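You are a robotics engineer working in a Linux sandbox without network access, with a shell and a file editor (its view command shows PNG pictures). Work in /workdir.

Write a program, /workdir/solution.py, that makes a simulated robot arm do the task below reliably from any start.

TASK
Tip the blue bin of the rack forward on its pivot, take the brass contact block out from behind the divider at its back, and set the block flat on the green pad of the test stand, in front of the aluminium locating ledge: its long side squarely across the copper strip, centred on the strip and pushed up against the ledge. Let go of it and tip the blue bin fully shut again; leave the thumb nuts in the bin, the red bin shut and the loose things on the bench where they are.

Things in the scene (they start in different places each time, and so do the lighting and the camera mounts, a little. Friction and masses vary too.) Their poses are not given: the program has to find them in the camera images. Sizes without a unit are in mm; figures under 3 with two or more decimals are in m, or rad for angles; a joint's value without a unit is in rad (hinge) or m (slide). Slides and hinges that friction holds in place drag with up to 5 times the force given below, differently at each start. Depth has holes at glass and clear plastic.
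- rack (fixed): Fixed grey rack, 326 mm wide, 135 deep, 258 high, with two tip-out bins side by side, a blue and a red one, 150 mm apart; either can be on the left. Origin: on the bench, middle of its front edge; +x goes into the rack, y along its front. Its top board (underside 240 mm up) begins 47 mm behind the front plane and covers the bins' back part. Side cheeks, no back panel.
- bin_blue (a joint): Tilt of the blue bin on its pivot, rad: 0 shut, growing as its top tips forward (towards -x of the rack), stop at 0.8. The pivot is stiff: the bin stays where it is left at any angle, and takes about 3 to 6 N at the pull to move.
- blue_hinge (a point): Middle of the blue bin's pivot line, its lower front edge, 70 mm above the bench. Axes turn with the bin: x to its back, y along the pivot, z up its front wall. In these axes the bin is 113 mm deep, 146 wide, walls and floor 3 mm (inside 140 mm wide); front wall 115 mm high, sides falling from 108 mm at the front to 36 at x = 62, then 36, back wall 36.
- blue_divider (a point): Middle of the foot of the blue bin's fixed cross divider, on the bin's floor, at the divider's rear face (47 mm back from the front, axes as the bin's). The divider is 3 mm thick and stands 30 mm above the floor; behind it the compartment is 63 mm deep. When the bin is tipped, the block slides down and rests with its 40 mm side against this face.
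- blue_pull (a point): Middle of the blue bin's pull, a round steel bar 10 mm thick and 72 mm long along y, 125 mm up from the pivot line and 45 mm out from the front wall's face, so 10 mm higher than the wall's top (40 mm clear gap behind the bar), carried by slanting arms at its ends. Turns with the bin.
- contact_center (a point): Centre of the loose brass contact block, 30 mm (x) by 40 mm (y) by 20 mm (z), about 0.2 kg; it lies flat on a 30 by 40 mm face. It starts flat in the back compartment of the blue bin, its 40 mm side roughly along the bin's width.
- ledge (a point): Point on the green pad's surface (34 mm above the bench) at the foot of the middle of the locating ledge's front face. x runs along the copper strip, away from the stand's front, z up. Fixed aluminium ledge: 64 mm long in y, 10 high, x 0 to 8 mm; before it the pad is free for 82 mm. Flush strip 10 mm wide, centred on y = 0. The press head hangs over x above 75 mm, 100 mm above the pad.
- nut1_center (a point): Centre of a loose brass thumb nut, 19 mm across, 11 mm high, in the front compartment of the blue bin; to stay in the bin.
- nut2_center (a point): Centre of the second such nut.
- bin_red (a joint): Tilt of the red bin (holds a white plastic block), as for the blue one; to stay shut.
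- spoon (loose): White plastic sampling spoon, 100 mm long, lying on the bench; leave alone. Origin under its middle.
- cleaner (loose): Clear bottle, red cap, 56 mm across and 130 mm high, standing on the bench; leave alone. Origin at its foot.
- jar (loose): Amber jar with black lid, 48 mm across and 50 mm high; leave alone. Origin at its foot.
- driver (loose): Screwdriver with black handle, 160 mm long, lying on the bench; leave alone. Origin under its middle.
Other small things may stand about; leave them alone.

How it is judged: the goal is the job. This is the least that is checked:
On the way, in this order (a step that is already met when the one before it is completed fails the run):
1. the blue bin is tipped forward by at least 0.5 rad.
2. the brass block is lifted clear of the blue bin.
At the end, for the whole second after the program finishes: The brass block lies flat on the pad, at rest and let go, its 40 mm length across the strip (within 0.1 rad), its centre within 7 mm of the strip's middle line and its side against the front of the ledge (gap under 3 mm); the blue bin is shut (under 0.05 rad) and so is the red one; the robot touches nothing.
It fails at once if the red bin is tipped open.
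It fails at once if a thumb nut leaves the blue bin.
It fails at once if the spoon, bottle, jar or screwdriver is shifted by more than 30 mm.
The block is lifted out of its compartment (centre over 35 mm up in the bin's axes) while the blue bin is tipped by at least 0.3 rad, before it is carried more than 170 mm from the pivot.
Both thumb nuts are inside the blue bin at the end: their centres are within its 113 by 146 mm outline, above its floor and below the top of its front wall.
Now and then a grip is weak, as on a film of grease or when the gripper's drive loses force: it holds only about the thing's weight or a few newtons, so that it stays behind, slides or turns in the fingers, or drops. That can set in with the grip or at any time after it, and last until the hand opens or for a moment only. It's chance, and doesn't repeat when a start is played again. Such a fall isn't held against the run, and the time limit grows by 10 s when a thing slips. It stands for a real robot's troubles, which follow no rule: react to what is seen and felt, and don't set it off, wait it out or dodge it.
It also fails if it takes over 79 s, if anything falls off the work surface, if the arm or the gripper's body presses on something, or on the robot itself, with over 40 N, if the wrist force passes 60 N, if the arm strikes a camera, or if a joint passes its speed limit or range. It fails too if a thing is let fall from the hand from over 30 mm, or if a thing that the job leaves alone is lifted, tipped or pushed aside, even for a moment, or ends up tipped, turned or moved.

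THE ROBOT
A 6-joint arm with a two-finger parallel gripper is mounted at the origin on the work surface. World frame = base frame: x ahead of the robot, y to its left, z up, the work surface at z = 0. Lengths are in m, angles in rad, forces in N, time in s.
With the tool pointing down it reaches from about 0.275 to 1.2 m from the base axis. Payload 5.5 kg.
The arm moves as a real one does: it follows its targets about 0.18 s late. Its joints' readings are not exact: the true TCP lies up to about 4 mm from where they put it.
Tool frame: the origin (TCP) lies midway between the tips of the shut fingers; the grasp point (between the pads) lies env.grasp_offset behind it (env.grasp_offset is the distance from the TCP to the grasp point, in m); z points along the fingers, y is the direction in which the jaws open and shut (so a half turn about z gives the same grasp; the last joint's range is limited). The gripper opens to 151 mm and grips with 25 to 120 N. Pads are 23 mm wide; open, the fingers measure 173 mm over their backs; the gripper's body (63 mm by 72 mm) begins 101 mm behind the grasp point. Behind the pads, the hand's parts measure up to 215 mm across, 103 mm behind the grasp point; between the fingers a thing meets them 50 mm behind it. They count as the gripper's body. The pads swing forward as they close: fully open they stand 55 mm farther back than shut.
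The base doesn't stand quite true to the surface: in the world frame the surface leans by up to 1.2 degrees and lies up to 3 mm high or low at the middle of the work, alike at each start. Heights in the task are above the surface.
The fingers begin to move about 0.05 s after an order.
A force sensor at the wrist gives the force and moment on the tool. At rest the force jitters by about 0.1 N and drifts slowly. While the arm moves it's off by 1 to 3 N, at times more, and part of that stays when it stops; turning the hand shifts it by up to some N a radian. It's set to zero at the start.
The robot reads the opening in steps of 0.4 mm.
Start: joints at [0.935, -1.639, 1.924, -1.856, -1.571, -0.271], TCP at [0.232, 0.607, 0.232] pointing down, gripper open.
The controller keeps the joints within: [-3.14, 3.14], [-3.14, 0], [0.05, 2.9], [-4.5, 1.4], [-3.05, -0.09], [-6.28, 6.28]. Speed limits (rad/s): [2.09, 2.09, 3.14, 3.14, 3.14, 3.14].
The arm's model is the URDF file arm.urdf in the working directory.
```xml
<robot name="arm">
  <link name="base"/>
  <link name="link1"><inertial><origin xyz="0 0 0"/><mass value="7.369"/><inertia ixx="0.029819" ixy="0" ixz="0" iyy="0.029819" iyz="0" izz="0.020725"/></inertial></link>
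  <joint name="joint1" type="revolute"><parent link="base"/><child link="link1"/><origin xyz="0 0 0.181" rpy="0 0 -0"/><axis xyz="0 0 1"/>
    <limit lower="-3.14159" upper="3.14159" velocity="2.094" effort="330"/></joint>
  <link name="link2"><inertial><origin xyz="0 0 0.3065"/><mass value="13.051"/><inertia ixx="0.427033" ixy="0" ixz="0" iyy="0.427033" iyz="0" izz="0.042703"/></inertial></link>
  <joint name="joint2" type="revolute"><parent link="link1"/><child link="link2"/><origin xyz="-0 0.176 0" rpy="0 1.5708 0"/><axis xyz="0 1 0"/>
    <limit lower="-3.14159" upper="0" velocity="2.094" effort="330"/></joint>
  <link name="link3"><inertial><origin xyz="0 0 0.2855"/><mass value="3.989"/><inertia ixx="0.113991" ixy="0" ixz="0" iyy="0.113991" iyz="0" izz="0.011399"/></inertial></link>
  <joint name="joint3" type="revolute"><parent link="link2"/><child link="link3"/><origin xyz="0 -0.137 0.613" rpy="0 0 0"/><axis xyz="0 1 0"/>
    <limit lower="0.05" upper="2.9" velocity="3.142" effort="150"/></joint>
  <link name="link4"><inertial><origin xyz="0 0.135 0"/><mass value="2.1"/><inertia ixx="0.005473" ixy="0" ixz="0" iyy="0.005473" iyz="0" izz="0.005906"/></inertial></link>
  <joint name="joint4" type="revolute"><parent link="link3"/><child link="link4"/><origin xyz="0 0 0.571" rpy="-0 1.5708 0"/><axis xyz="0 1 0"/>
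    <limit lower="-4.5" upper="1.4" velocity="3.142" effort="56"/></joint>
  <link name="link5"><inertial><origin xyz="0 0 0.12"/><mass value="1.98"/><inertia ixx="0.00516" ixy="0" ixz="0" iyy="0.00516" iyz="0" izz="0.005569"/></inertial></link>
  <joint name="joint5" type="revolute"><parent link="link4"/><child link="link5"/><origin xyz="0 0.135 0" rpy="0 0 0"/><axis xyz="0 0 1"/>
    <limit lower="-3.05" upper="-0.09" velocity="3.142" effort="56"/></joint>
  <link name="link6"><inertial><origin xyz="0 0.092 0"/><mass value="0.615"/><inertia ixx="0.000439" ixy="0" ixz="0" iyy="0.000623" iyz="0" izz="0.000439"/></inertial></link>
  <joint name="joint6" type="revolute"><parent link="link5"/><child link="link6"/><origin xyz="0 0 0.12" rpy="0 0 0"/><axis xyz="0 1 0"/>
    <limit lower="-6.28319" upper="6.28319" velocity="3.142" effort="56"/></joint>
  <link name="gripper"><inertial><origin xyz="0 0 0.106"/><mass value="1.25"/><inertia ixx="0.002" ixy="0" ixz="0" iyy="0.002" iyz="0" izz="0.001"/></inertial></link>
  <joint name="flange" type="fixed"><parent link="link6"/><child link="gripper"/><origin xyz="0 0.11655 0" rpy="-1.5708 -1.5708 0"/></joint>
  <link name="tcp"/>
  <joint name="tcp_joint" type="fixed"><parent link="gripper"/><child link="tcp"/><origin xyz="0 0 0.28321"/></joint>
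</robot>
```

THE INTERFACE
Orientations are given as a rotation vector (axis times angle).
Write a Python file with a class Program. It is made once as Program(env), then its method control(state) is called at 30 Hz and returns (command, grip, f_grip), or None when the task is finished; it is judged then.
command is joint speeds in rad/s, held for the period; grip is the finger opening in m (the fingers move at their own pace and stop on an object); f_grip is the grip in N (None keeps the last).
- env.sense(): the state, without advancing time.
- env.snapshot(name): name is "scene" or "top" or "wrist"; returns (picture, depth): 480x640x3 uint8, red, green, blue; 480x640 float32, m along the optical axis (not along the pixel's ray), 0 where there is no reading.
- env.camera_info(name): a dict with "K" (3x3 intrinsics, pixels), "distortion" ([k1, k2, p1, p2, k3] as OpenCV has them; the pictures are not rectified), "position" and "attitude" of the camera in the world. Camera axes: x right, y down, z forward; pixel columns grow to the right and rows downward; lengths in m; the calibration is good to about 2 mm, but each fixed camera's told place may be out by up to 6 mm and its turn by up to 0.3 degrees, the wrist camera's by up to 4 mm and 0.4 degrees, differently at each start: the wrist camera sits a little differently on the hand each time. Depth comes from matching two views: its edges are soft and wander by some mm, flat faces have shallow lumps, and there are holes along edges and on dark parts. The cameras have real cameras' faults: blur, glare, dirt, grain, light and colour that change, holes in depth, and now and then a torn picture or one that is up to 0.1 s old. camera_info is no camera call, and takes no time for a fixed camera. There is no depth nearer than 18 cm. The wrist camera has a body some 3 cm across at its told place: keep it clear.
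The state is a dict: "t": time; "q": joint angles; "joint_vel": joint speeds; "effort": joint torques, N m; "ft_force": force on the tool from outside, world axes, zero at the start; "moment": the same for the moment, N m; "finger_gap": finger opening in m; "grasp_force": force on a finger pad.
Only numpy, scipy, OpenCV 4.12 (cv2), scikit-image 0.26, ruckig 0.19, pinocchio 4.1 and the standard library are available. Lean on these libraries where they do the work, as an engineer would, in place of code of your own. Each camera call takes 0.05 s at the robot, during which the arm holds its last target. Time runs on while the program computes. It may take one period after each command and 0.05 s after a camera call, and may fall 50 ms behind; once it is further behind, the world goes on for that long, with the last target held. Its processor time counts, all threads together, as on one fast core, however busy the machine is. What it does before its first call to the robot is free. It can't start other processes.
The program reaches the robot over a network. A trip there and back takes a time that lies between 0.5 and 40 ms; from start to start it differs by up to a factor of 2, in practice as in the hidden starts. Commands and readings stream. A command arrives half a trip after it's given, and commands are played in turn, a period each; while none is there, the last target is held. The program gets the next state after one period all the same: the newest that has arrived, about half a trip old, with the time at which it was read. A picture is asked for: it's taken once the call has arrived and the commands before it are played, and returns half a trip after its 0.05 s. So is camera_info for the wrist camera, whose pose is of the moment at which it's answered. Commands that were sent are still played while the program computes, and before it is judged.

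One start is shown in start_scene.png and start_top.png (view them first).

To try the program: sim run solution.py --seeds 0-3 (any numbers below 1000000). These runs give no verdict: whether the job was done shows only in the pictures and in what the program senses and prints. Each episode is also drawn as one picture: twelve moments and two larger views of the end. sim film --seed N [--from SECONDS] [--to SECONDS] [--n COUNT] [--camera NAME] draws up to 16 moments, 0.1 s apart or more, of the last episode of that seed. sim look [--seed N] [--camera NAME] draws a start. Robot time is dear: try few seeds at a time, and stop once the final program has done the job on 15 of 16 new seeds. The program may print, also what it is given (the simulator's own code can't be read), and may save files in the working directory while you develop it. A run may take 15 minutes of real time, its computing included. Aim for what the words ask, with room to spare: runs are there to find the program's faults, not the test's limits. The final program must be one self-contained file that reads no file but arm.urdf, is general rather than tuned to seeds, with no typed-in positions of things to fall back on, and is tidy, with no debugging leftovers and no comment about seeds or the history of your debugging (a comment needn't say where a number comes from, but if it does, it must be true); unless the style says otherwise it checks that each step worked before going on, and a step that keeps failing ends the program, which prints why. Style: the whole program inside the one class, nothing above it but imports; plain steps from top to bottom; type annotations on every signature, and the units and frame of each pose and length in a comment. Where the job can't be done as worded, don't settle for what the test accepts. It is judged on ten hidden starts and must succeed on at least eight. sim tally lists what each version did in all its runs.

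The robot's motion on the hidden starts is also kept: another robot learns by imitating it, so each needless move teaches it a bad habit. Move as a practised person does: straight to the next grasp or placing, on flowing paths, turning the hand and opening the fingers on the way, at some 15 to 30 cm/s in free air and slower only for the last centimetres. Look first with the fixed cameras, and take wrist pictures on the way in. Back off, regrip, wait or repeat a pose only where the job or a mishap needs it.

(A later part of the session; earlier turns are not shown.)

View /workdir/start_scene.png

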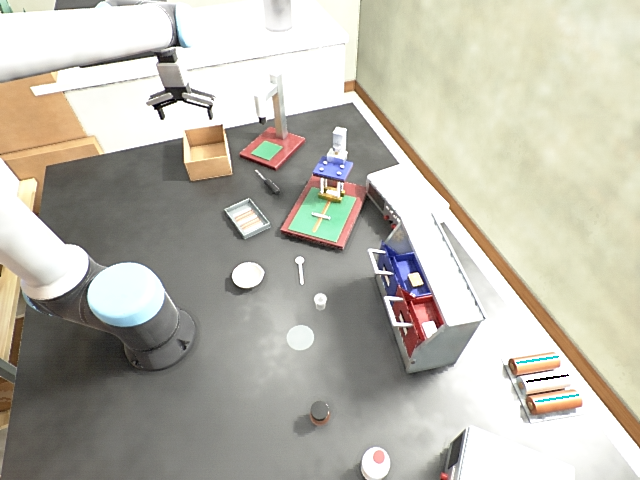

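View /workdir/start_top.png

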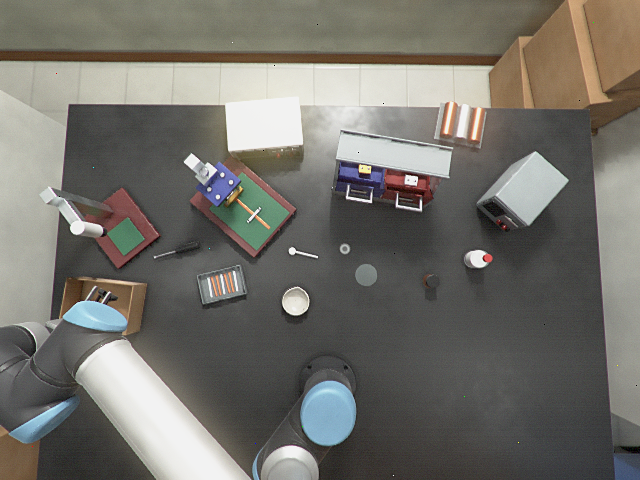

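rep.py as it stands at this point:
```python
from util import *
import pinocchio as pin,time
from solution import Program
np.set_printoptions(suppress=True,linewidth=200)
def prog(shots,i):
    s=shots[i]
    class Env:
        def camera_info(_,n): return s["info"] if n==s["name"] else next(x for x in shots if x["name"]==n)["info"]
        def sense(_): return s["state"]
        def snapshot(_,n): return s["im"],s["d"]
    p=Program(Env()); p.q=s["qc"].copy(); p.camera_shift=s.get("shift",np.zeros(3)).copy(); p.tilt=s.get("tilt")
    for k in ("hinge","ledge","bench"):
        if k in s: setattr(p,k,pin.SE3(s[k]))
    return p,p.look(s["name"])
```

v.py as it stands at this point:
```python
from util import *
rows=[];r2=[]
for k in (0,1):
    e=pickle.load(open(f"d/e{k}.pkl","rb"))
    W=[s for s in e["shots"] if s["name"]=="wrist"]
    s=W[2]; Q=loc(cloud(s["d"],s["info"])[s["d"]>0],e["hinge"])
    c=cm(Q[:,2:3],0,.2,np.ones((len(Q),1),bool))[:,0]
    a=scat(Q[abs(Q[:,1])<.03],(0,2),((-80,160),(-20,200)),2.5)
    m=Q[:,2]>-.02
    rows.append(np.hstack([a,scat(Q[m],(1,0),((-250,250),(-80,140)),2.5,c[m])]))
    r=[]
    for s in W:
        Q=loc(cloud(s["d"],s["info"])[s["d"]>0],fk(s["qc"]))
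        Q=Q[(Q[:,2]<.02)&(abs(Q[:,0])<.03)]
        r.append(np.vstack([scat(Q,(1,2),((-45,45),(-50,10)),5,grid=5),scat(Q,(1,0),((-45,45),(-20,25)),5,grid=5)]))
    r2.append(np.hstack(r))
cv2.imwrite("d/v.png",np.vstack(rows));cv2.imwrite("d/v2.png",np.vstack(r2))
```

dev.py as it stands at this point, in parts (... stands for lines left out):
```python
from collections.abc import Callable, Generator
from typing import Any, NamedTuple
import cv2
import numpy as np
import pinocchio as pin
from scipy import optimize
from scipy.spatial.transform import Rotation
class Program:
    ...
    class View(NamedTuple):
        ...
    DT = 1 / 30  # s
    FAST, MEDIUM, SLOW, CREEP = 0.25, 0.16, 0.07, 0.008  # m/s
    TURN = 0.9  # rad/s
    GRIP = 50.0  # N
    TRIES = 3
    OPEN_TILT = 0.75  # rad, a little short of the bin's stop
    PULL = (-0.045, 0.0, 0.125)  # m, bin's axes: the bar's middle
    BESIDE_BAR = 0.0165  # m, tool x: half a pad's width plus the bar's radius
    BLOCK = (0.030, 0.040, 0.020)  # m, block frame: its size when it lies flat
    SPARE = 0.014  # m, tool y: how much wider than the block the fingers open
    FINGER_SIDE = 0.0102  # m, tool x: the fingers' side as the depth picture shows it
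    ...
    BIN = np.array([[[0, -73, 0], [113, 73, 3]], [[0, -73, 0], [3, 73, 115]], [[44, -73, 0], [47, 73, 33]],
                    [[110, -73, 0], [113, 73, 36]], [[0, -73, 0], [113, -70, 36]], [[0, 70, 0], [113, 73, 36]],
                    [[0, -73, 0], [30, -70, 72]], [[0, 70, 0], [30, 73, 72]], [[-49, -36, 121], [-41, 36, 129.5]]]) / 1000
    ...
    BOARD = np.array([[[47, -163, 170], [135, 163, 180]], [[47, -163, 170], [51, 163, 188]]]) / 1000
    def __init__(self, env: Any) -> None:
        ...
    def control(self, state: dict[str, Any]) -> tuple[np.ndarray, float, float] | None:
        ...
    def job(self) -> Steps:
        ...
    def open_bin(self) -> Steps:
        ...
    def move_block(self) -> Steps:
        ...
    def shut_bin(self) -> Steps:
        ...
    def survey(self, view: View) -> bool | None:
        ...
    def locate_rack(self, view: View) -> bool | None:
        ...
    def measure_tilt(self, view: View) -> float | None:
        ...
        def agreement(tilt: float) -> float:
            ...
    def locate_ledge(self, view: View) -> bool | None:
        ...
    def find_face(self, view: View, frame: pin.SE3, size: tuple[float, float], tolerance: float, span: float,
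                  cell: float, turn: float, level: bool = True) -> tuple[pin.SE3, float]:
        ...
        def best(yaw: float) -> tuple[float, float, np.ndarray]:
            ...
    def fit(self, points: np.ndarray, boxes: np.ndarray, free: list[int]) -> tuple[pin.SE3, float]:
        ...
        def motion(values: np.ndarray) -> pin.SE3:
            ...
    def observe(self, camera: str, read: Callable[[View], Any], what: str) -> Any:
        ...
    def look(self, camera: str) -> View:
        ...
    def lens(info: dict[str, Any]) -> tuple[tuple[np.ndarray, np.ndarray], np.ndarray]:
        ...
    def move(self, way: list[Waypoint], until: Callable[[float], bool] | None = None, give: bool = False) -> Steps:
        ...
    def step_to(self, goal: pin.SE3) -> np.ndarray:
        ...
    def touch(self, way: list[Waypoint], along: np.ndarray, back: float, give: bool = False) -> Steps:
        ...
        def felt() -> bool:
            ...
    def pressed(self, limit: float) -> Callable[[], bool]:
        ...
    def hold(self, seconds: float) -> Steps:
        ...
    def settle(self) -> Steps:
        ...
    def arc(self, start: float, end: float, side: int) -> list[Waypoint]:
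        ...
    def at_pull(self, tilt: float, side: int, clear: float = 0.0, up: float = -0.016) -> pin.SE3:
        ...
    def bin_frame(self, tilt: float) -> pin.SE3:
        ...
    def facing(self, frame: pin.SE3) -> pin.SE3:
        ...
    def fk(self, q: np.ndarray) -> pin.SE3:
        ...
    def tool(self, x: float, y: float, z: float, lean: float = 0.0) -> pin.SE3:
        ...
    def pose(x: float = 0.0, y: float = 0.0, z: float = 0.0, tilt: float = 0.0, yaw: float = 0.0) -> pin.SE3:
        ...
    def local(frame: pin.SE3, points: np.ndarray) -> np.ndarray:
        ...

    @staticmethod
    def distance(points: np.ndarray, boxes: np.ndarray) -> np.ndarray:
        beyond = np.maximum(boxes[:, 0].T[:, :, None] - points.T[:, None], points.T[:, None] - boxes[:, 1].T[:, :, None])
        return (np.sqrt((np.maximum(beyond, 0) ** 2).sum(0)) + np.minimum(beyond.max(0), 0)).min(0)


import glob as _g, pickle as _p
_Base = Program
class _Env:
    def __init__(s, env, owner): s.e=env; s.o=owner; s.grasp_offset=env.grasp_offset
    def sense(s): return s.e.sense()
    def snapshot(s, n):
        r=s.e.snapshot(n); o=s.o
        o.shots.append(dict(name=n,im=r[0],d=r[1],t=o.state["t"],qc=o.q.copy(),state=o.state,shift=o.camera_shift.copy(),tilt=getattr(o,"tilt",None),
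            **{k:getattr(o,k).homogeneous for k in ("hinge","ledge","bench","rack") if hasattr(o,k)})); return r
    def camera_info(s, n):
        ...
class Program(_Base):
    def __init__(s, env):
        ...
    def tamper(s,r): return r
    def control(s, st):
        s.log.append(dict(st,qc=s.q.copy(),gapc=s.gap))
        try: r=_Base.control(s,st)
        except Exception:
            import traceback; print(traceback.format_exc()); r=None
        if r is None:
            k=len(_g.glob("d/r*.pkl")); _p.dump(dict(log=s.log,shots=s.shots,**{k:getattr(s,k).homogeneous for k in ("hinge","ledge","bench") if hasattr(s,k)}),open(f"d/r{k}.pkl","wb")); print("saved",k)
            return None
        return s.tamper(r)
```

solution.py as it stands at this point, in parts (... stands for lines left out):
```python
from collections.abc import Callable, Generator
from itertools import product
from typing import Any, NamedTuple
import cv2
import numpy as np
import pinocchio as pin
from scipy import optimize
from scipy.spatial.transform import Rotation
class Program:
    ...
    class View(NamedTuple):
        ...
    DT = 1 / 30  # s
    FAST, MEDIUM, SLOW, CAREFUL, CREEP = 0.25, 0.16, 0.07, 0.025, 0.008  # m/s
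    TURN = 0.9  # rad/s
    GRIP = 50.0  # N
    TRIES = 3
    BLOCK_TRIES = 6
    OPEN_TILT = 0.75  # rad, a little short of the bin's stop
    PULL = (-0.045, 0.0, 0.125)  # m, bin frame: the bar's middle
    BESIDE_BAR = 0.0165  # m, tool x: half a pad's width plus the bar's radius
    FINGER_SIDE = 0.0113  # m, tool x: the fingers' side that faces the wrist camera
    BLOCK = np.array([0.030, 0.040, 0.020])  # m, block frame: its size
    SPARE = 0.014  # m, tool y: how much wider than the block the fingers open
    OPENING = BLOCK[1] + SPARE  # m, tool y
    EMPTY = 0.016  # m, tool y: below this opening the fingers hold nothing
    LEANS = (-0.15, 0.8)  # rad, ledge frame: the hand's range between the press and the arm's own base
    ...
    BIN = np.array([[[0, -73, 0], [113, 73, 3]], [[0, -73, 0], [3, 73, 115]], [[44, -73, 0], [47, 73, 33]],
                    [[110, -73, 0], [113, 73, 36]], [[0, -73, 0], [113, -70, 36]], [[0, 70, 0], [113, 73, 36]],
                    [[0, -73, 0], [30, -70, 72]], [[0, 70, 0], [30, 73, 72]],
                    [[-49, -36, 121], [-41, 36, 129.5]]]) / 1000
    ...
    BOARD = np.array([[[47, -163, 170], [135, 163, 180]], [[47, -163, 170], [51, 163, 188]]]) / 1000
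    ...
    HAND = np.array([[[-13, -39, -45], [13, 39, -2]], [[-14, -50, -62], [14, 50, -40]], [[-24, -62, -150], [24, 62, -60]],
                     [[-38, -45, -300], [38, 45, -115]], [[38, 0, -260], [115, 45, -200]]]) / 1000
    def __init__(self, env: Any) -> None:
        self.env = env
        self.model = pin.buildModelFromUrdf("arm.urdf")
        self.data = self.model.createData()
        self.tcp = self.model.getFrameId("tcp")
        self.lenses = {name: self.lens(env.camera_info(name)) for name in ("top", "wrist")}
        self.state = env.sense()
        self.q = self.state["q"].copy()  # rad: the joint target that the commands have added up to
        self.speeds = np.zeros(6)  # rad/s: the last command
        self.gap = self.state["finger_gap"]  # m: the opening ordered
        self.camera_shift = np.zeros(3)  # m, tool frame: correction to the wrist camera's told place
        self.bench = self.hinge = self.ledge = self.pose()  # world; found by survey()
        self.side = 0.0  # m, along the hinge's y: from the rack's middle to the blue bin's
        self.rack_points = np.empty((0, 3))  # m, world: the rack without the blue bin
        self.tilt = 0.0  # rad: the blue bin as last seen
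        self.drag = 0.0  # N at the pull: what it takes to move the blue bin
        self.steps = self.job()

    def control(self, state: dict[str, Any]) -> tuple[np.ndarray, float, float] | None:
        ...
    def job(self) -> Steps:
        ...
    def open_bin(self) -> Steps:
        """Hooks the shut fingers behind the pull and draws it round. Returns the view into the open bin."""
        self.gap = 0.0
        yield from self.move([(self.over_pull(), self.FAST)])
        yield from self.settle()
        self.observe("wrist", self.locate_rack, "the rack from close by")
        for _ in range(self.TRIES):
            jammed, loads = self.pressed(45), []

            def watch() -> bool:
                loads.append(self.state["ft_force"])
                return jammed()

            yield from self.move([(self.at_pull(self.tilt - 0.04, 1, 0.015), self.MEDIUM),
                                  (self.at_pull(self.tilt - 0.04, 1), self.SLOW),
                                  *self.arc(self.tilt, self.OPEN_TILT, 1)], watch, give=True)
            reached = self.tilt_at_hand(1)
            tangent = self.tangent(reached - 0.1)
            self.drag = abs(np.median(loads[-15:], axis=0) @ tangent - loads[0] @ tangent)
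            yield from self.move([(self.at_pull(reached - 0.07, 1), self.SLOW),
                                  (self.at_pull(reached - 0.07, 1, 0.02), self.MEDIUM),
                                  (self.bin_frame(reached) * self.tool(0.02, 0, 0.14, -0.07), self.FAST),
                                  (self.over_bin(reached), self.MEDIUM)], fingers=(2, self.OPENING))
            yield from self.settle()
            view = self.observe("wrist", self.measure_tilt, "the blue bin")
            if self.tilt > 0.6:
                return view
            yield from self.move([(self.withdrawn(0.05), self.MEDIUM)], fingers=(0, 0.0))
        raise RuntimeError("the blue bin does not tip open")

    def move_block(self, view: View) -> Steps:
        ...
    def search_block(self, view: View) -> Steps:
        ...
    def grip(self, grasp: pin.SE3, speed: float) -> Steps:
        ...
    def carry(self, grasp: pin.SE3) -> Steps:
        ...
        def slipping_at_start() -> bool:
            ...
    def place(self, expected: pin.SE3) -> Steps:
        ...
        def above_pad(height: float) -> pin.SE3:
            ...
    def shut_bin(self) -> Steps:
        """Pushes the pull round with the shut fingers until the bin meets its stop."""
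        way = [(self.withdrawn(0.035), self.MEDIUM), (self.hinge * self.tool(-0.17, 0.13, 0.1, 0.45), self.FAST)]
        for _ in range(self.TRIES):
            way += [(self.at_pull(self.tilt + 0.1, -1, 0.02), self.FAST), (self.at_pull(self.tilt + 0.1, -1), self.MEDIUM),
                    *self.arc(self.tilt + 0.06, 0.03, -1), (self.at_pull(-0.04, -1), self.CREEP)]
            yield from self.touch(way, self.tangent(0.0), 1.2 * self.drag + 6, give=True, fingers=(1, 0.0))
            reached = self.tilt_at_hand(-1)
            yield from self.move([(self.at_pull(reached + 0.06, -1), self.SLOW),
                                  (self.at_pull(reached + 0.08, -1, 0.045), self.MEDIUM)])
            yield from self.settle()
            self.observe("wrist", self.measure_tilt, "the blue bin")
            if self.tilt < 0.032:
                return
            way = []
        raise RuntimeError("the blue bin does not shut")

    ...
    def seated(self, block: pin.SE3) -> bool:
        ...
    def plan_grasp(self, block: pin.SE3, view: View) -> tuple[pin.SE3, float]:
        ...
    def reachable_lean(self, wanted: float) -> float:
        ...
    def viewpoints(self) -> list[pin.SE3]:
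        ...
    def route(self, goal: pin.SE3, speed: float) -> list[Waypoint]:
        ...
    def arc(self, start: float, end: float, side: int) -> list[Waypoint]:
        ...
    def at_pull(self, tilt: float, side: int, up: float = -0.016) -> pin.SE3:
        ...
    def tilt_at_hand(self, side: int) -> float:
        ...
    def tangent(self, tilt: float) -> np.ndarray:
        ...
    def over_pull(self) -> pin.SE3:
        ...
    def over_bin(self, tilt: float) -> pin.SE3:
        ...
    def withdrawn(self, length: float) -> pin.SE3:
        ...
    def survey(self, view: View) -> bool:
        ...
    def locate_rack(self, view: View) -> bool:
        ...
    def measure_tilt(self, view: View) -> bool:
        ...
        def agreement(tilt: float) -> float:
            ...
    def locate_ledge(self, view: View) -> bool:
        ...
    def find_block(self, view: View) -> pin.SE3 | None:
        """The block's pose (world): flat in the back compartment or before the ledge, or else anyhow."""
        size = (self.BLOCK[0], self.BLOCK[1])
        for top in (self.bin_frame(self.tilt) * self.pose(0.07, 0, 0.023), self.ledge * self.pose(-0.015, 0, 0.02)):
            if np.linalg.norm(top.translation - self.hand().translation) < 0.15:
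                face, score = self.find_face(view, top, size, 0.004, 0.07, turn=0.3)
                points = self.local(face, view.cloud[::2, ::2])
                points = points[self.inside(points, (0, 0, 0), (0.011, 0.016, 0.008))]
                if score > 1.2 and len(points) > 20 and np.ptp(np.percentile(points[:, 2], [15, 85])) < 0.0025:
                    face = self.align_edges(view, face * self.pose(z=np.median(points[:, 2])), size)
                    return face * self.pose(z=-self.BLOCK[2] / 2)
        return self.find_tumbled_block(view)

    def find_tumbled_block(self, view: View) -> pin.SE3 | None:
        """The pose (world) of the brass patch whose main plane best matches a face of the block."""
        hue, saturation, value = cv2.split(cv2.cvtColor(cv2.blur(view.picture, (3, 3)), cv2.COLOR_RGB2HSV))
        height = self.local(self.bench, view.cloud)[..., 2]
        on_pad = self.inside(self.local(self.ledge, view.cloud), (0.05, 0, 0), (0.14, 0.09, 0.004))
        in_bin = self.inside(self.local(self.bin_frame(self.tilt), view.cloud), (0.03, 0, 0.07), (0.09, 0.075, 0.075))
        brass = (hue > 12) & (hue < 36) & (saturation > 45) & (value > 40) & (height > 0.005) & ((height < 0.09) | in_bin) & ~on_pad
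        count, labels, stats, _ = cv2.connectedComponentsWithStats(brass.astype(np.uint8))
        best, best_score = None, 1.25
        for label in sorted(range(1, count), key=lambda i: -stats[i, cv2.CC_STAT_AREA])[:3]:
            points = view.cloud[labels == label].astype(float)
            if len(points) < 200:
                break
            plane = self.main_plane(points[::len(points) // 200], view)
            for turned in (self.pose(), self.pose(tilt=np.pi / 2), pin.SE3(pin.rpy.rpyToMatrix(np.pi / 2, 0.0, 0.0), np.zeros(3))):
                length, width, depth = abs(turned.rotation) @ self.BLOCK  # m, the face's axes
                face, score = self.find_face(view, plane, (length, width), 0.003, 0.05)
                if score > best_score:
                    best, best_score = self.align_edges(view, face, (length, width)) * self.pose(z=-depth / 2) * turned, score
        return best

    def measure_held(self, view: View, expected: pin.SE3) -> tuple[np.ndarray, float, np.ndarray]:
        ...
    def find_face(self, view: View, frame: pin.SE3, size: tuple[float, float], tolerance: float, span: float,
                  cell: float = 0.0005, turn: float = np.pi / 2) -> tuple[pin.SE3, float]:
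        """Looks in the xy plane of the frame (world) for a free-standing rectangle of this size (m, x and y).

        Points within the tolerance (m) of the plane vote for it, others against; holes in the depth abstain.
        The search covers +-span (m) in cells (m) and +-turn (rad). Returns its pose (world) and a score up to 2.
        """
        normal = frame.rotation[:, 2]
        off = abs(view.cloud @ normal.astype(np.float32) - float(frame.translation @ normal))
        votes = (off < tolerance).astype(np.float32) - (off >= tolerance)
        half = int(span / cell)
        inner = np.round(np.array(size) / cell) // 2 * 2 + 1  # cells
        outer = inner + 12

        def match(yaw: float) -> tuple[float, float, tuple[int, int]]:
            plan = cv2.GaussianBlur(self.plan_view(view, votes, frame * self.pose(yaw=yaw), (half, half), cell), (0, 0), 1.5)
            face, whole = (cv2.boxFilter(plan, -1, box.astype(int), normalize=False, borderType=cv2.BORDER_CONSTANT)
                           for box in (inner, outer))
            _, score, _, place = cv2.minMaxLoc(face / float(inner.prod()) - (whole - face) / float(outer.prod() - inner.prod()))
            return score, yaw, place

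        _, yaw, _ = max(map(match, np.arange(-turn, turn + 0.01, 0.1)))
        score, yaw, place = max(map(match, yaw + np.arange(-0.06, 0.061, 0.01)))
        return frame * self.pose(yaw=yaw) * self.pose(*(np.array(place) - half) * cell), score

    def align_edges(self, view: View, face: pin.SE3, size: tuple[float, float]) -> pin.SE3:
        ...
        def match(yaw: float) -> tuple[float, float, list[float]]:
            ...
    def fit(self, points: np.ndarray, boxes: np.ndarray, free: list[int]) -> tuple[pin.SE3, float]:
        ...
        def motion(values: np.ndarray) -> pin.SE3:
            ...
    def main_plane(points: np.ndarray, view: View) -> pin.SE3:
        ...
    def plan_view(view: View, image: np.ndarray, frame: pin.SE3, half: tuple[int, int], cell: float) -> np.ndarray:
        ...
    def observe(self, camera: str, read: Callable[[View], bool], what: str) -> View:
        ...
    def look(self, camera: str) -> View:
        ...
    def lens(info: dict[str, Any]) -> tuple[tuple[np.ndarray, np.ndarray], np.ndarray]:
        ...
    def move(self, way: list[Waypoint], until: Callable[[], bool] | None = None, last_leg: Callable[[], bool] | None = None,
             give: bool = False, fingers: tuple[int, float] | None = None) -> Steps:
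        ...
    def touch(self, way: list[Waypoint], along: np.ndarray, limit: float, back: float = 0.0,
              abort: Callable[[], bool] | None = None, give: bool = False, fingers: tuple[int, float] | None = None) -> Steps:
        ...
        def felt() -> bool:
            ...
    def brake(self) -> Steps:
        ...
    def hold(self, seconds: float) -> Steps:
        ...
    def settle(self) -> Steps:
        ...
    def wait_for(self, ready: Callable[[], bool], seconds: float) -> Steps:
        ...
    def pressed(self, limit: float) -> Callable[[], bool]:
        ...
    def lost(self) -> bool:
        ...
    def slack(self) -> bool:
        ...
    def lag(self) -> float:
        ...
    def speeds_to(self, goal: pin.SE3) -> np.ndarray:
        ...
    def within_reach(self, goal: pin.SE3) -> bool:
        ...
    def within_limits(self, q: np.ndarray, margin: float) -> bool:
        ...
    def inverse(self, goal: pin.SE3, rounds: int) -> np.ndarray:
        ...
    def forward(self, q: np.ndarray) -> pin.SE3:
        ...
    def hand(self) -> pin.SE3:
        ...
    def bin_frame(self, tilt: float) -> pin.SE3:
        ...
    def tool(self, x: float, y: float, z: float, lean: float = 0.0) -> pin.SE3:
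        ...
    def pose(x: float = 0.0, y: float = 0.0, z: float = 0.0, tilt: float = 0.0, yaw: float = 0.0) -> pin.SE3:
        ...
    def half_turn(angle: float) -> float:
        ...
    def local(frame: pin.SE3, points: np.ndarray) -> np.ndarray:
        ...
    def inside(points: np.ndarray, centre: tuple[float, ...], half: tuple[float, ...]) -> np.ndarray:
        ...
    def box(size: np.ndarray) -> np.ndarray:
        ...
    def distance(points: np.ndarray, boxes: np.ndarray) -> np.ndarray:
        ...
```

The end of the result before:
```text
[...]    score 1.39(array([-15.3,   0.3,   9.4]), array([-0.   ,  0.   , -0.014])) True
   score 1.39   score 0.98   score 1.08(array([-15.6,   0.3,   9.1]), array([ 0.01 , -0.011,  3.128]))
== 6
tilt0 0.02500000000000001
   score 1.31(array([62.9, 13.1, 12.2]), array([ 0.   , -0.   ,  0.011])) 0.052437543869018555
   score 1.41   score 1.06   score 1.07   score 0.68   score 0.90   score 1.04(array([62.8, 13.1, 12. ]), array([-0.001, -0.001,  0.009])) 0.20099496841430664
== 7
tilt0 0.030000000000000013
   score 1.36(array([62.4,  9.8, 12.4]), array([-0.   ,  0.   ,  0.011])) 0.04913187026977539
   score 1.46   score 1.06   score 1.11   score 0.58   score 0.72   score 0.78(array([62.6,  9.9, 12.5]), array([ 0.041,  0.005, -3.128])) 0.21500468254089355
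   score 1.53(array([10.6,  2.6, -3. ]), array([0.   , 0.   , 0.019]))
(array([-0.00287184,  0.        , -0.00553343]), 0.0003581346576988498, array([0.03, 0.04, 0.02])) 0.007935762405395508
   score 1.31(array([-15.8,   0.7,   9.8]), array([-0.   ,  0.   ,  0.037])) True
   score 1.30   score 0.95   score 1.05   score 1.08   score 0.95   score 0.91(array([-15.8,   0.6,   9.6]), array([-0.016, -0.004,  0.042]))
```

```bash
cd /workdir; cat > v.py <<'E'
from rep import *
rows=[]
for k in (2,3,4,5,7):
    sh=pickle.load(open(f"d/r{k}.pkl","rb"))["shots"]
    p,v=prog(sh,3); p.locate_ledge(v); L=p.ledge
    def draw(v,F,extra):
        im=p.plan_view(v,v.picture,F,(180,180),.00025)[...,::-1].copy()
        for T,s in extra:
            c=np.array([F.actInv(T.act(np.array([a*s[0]/2,b*s[1]/2,0])))[:2] for a,b in ((1,1),(1,-1),(-1,-1),(-1,1))])/.00025+180
            cv2.polylines(im,[np.round(c*16).astype(np.int32)],True,(255,0,0),1,cv2.LINE_AA,4)
        return im
    top=L*p.pose(.004,0,.01); a=draw(v,top,[(top,(.008,.064))])
    F=p.hand()*p.pose(0,0,-.015)*p.tool(0,0,0); c=draw(v,F,[(F*p.pose(-.002),(.03,.04))])
    p,v=prog(sh,4); p.ledge=L; B=p.find_block(v)*p.pose(z=.01)
    b=draw(v,L*p.pose(-.015,0,.02),[(B,(.03,.04))])
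    rows.append(np.vstack([a,c,b]))
cv2.imwrite("d/v.png",np.hstack(rows))
E
python3 v.py
```

View /workdir/d/v.png

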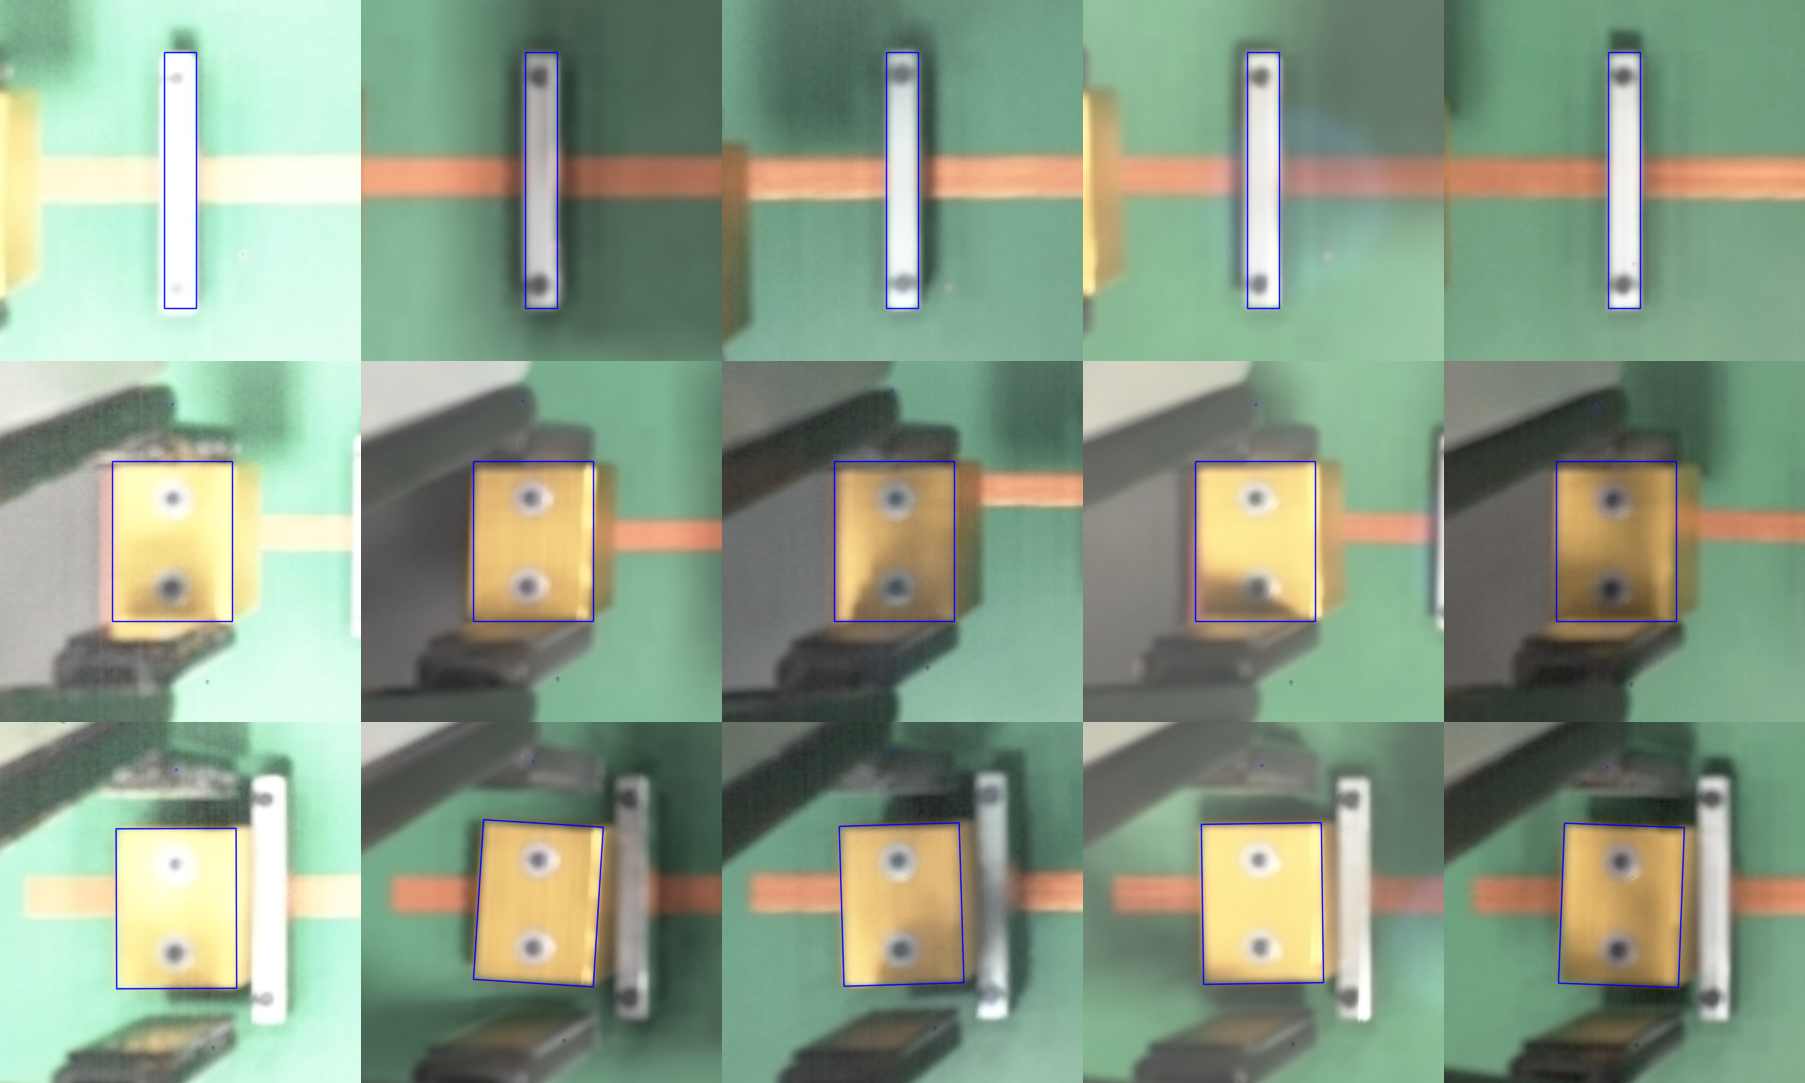

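```bash
cd /workdir; python3 - <<'E'
s=open("solution.py").read()
def R(a,b):
    global s
    assert s.count(a)==1,a
    s=s.replace(a,b)
R("outer = inner + 12","outer = inner + 20")
R("if score > 1.2 and len","if score > 1.15 and len")
R("""        brass = (hue > 12) & (hue < 36) & (saturation > 45) & (value > 40) & (height > 0.005) & ((height < 0.09) | in_bin) & ~on_pad
""","""        in_hand = abs(self.local(self.hand(), view.cloud) - [0, 0, -0.05])
        on_pads = self.inside(in_hand, (0, self.OPENING / 2 + 0.012, 0), (0.02, 0.016, 0.05))  # they mirror the brass
        brass = (hue > 12) & (hue < 36) & (saturation > 45) & (value > 40)
        brass &= (height > 0.005) & ((height < 0.09) | in_bin) & ~on_pad & ~on_pads
""")
R("""        self.observe("wrist", self.locate_rack, "the rack from close by")
""","""        view = self.observe("wrist", self.locate_rack, "the rack from close by")
        if self.measure_tilt(view):
            self.shut_reading = self.tilt
        self.tilt = 0.0
""")
R("""        self.drag = 0.0 ""","""        self.shut_reading = 0.0  # rad: the tilt that the shut bin shows from over_pull()
        self.drag = 0.0 """)
R("""(self.at_pull(reached + 0.06, -1), self.SLOW),
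                                  (self.at_pull(reached + 0.08, -1, 0.045), self.MEDIUM)])""","""(self.at_pull(reached + 0.05, -1), self.SLOW), (self.over_pull(), self.MEDIUM)])""")
R("if self.tilt < 0.032:","if self.tilt - self.shut_reading < 0.022:")
open("solution.py","w").write(s)
w=open("wrap.txt").read()
w=w.replace('k=len(_g.glob("d/r*.pkl"));','k=f"{int(_t.time()*1000)%10**7}";').replace("pickle as _p","pickle as _p, time as _t")
w+='''    def _rel(s,T,B):
        if B is None: return None
        L=T.actInv(B); return f"{(L.translation*1e3).round(1)} {pin.log3(L.rotation).round(3)}"
    def P(s,*a): print(f'{s.state["t"]:.1f}',*a)
    def locate_rack(s,v):
        h=s.hinge; r=_Base.locate_rack(s,v); s.P("rack",r,s.side,s._rel(h,s.hinge),(s.camera_shift*1e3).round(1)); return r
    def measure_tilt(s,v):
        r=_Base.measure_tilt(s,v); s.P("tilt",r,round(s.tilt,3),"drag",round(s.drag,1)); return r
    def find_face(s,*a,**k):
        r=_Base.find_face(s,*a,**k); s.sc=getattr(s,"sc",[])+[round(r[1],2)]; return r
    def locate_ledge(s,v):
        s.sc=[]; h=s.ledge; r=_Base.locate_ledge(s,v); s.P("ledge",r,s._rel(h,s.ledge),s.sc); return r
    def find_block(s,v):
        s.sc=[]; r=_Base.find_block(s,v)
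        nb=r is not None and np.linalg.norm(r.translation-s.hinge.translation)<.13
        s.P("block","bin" if nb else "ledge",s._rel(s.bin_frame(s.tilt) if nb else s.ledge,r),s.sc); return r
    def measure_held(s,v,e):
        r=_Base.measure_held(s,v,e); s.P("held",(r[0]*1e3).round(1),round(r[1],3),r[2]); return r
    def plan_grasp(s,b,v):
        r=_Base.plan_grasp(s,b,v)
        if r[1]!=s.SLOW: s.P("grasp",s._rel(b,r[0]),r[0].rotation[:,2].round(2))
        return r
    def carry(s,g):
        s.t_carry=s.state["t"]; s.n_carry=getattr(s,"n_carry",0)+1
        r=yield from _Base.carry(s,g)
        if not r or s.slack(): s.P("CARRY",r,"gap",s.state["finger_gap"],"f",s.state["grasp_force"])
        return r
    def grip(s,g,v):
        r=yield from _Base.grip(s,g,v)
        if not r: s.P("GRIP FAILED",s.state["finger_gap"],s.state["grasp_force"])
        return r
'''
w=w.replace("_Base = Program","_Base = Program\nnp.set_printoptions(suppress=True)")
open("wrap.txt","w").write(w)
E
cat solution.py wrap.txt > dev.py; sim run dev.py --seeds 4-9 | grep -v drawn
```

```text
seed 4: ran (24.45 s, 0.42 s of it while the program computed)
  peaks (forces smoothed over 0.04 s; joint_speed as a share of its limit): {'wrist_N': 30.84, 'joint_speed': 0.46}
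  printed:
    4.3 rack True -0.075 [7.9 4.6 1.6] [-0.     0.     0.022] [-0.7 -0.6  0. ]
    4.3 tilt True 0.0 drag 0.0
    8.5 tilt True 0.74 drag 8.6
    8.5 block bin [63.  11.6 12.6] [ 0.    -0.     0.006] [1.53]
    14.0 ledge True [10.5  0.5  0.8] [-0.     0.     0.023] [1.6]
    14.0 held [-1.9  0.  -5.9] 0.019 [0.03 0.04 0.02]
    16.6 block ledge [-15.5   0.8  10.4] [-0.     0.    -0.011] [1.34]
    23.1 tilt True 0.015 drag 8.6
    Done: the block is against the ledge and the blue bin is shut.
    saved 8503755
seed 5: ran (23.27 s, 0.51 s of it while the program computed)
  peaks (forces smoothed over 0.04 s; joint_speed as a share of its limit): {'wrist_N': 28.06, 'joint_speed': 0.38}
  printed:
    3.8 rack True 0.075 [ 3.8 -0.   0.3] [-0. -0. -0.] [-3.5 -0.2  0. ]
    3.8 tilt True 0.005 drag 0.0
    8.0 tilt True 0.735 drag 8.5
    8.0 block bin [62.6 10.2 12.1] [0.   0.   0.01] [1.53]
    13.0 ledge True [ 4.5  0.9 -1.3] [0.    0.    0.019] [1.6]
    13.0 held [-2.8  0.  -5.6] 0.007 [0.03 0.04 0.02]
    15.7 block ledge [-15.   -1.    9.8] [ 0.     0.    -0.003] [1.33]
    21.9 tilt True 0.01 drag 8.5
    Done: the block is against the ledge and the blue bin is shut.
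    saved 8502704
seed 6: ran (23.31 s, 0.43 s of it while the program computed)
  peaks (forces smoothed over 0.04 s; joint_speed as a share of its limit): {'wrist_N': 23.84, 'joint_speed': 0.47}
  printed:
    3.9 rack True 0.075 [-2.8  0.3  6.1] [-0.    -0.     0.024] [-1.  -1.9  0. ]
    3.9 tilt True 0.01 drag 0.0
    8.1 tilt True 0.75 drag 5.3
    8.1 block bin [60.3  7.8 12.7] [-0.     0.     0.001] [1.53]
    13.2 ledge True [8.4 2.9 7.4] [-0.    -0.     0.023] [1.62]
    13.2 held [-5.4  0.  -2.1] 0.089 [0.03 0.04 0.02]
    15.9 block ledge [-15.2   0.5   9.6] [-0.    -0.    -0.003] [1.38]
    21.9 tilt True 0.015 drag 5.3
    Done: the block is against the ledge and the blue bin is shut.
    saved 8505786
seed 7: ran (23.67 s, 0.47 s of it while the program computed)
  peaks (forces smoothed over 0.04 s; joint_speed as a share of its limit): {'wrist_N': 26.63, 'joint_speed': 0.54}
  printed:
    4.2 rack True -0.075 [ 2.3  2.3 -1.4] [0.    0.    0.016] [ 0.2 -0.   0. ]
    4.2 tilt True 0.025 drag 0.0
    8.4 tilt True 0.75 drag 8.3
    8.4 block bin [62.5 -0.4 12.9] [ 0.    -0.    -0.003] [1.54]
    13.6 ledge True [10.   3.5 -0.7] [0.    0.    0.017] [1.65]
    13.6 held [-3.4  0.  -5.5] 0.025 [0.03 0.04 0.02]
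    16.1 block ledge [-15.2   0.5  10.2] [-0.     0.     0.008] [1.31]
    22.3 tilt True 0.005 drag 8.3
    Done: the block is against the ledge and the blue bin is shut.
    saved 8504116
seed 8: ran (22.34 s, 0.43 s of it while the program computed)
  peaks (forces smoothed over 0.04 s; joint_speed as a share of its limit): {'wrist_N': 24.74, 'joint_speed': 0.5}
  printed:
    3.6 rack True 0.075 [-1.   1.8  4.8] [-0.     0.     0.009] [1.3 0.8 0. ]
    3.6 tilt True 0.02 drag 0.0
    7.8 tilt True 0.755 drag 8.6
    7.8 block bin [62.3  7.  10.9] [ 0. -0.  0.] [1.44]
    12.6 ledge True [2.1 6.  3.2] [ 0.    -0.    -0.003] [1.63]
    12.6 held [-3.2  0.  -5.6] 0.025 [0.03 0.04 0.02]
    15.2 block ledge [-15.5  -0.3  10.2] [ 0.    -0.     0.014] [1.32]
    21.0 tilt True 0.02 drag 8.6
    Done: the block is against the ledge and the blue bin is shut.
    saved 8525547
seed 9: ran (24.86 s, 0.46 s of it while the program computed)
  peaks (forces smoothed over 0.04 s; joint_speed as a share of its limit): {'wrist_N': 24.12, 'joint_speed': 0.45}
  printed:
    4.0 rack True 0.075 [-7.8 -3.1 11.2] [ 0.   -0.    0.02] [-0.3 -2.4  0. ]
    4.0 tilt True 0.015 drag 0.0
    8.1 tilt True 0.72 drag 5.2
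    8.1 block bin [60.9 10.5 12.6] [ 0.    -0.     0.009] [1.58]
    11.0 CARRY False gap 0.039432 f 14.85998198390007
    11.2 block bin [60.6 10.6 12.3] [ 0.    -0.     0.009] [1.2]
    15.2 ledge True [-4.9  6.1  9.4] [ 0.    -0.     0.013] [1.63]
    15.2 held [-2.   0.  -5.9] -0.015 [0.03 0.04 0.02]
    17.8 block ledge [-14.    0.5  10.1] [ 0.    -0.    -0.005] [1.33]
    23.5 tilt True 0.015 drag 5.2
    Done: the block is against the ledge and the blue bin is shut.
    saved 8532132
6 run
```

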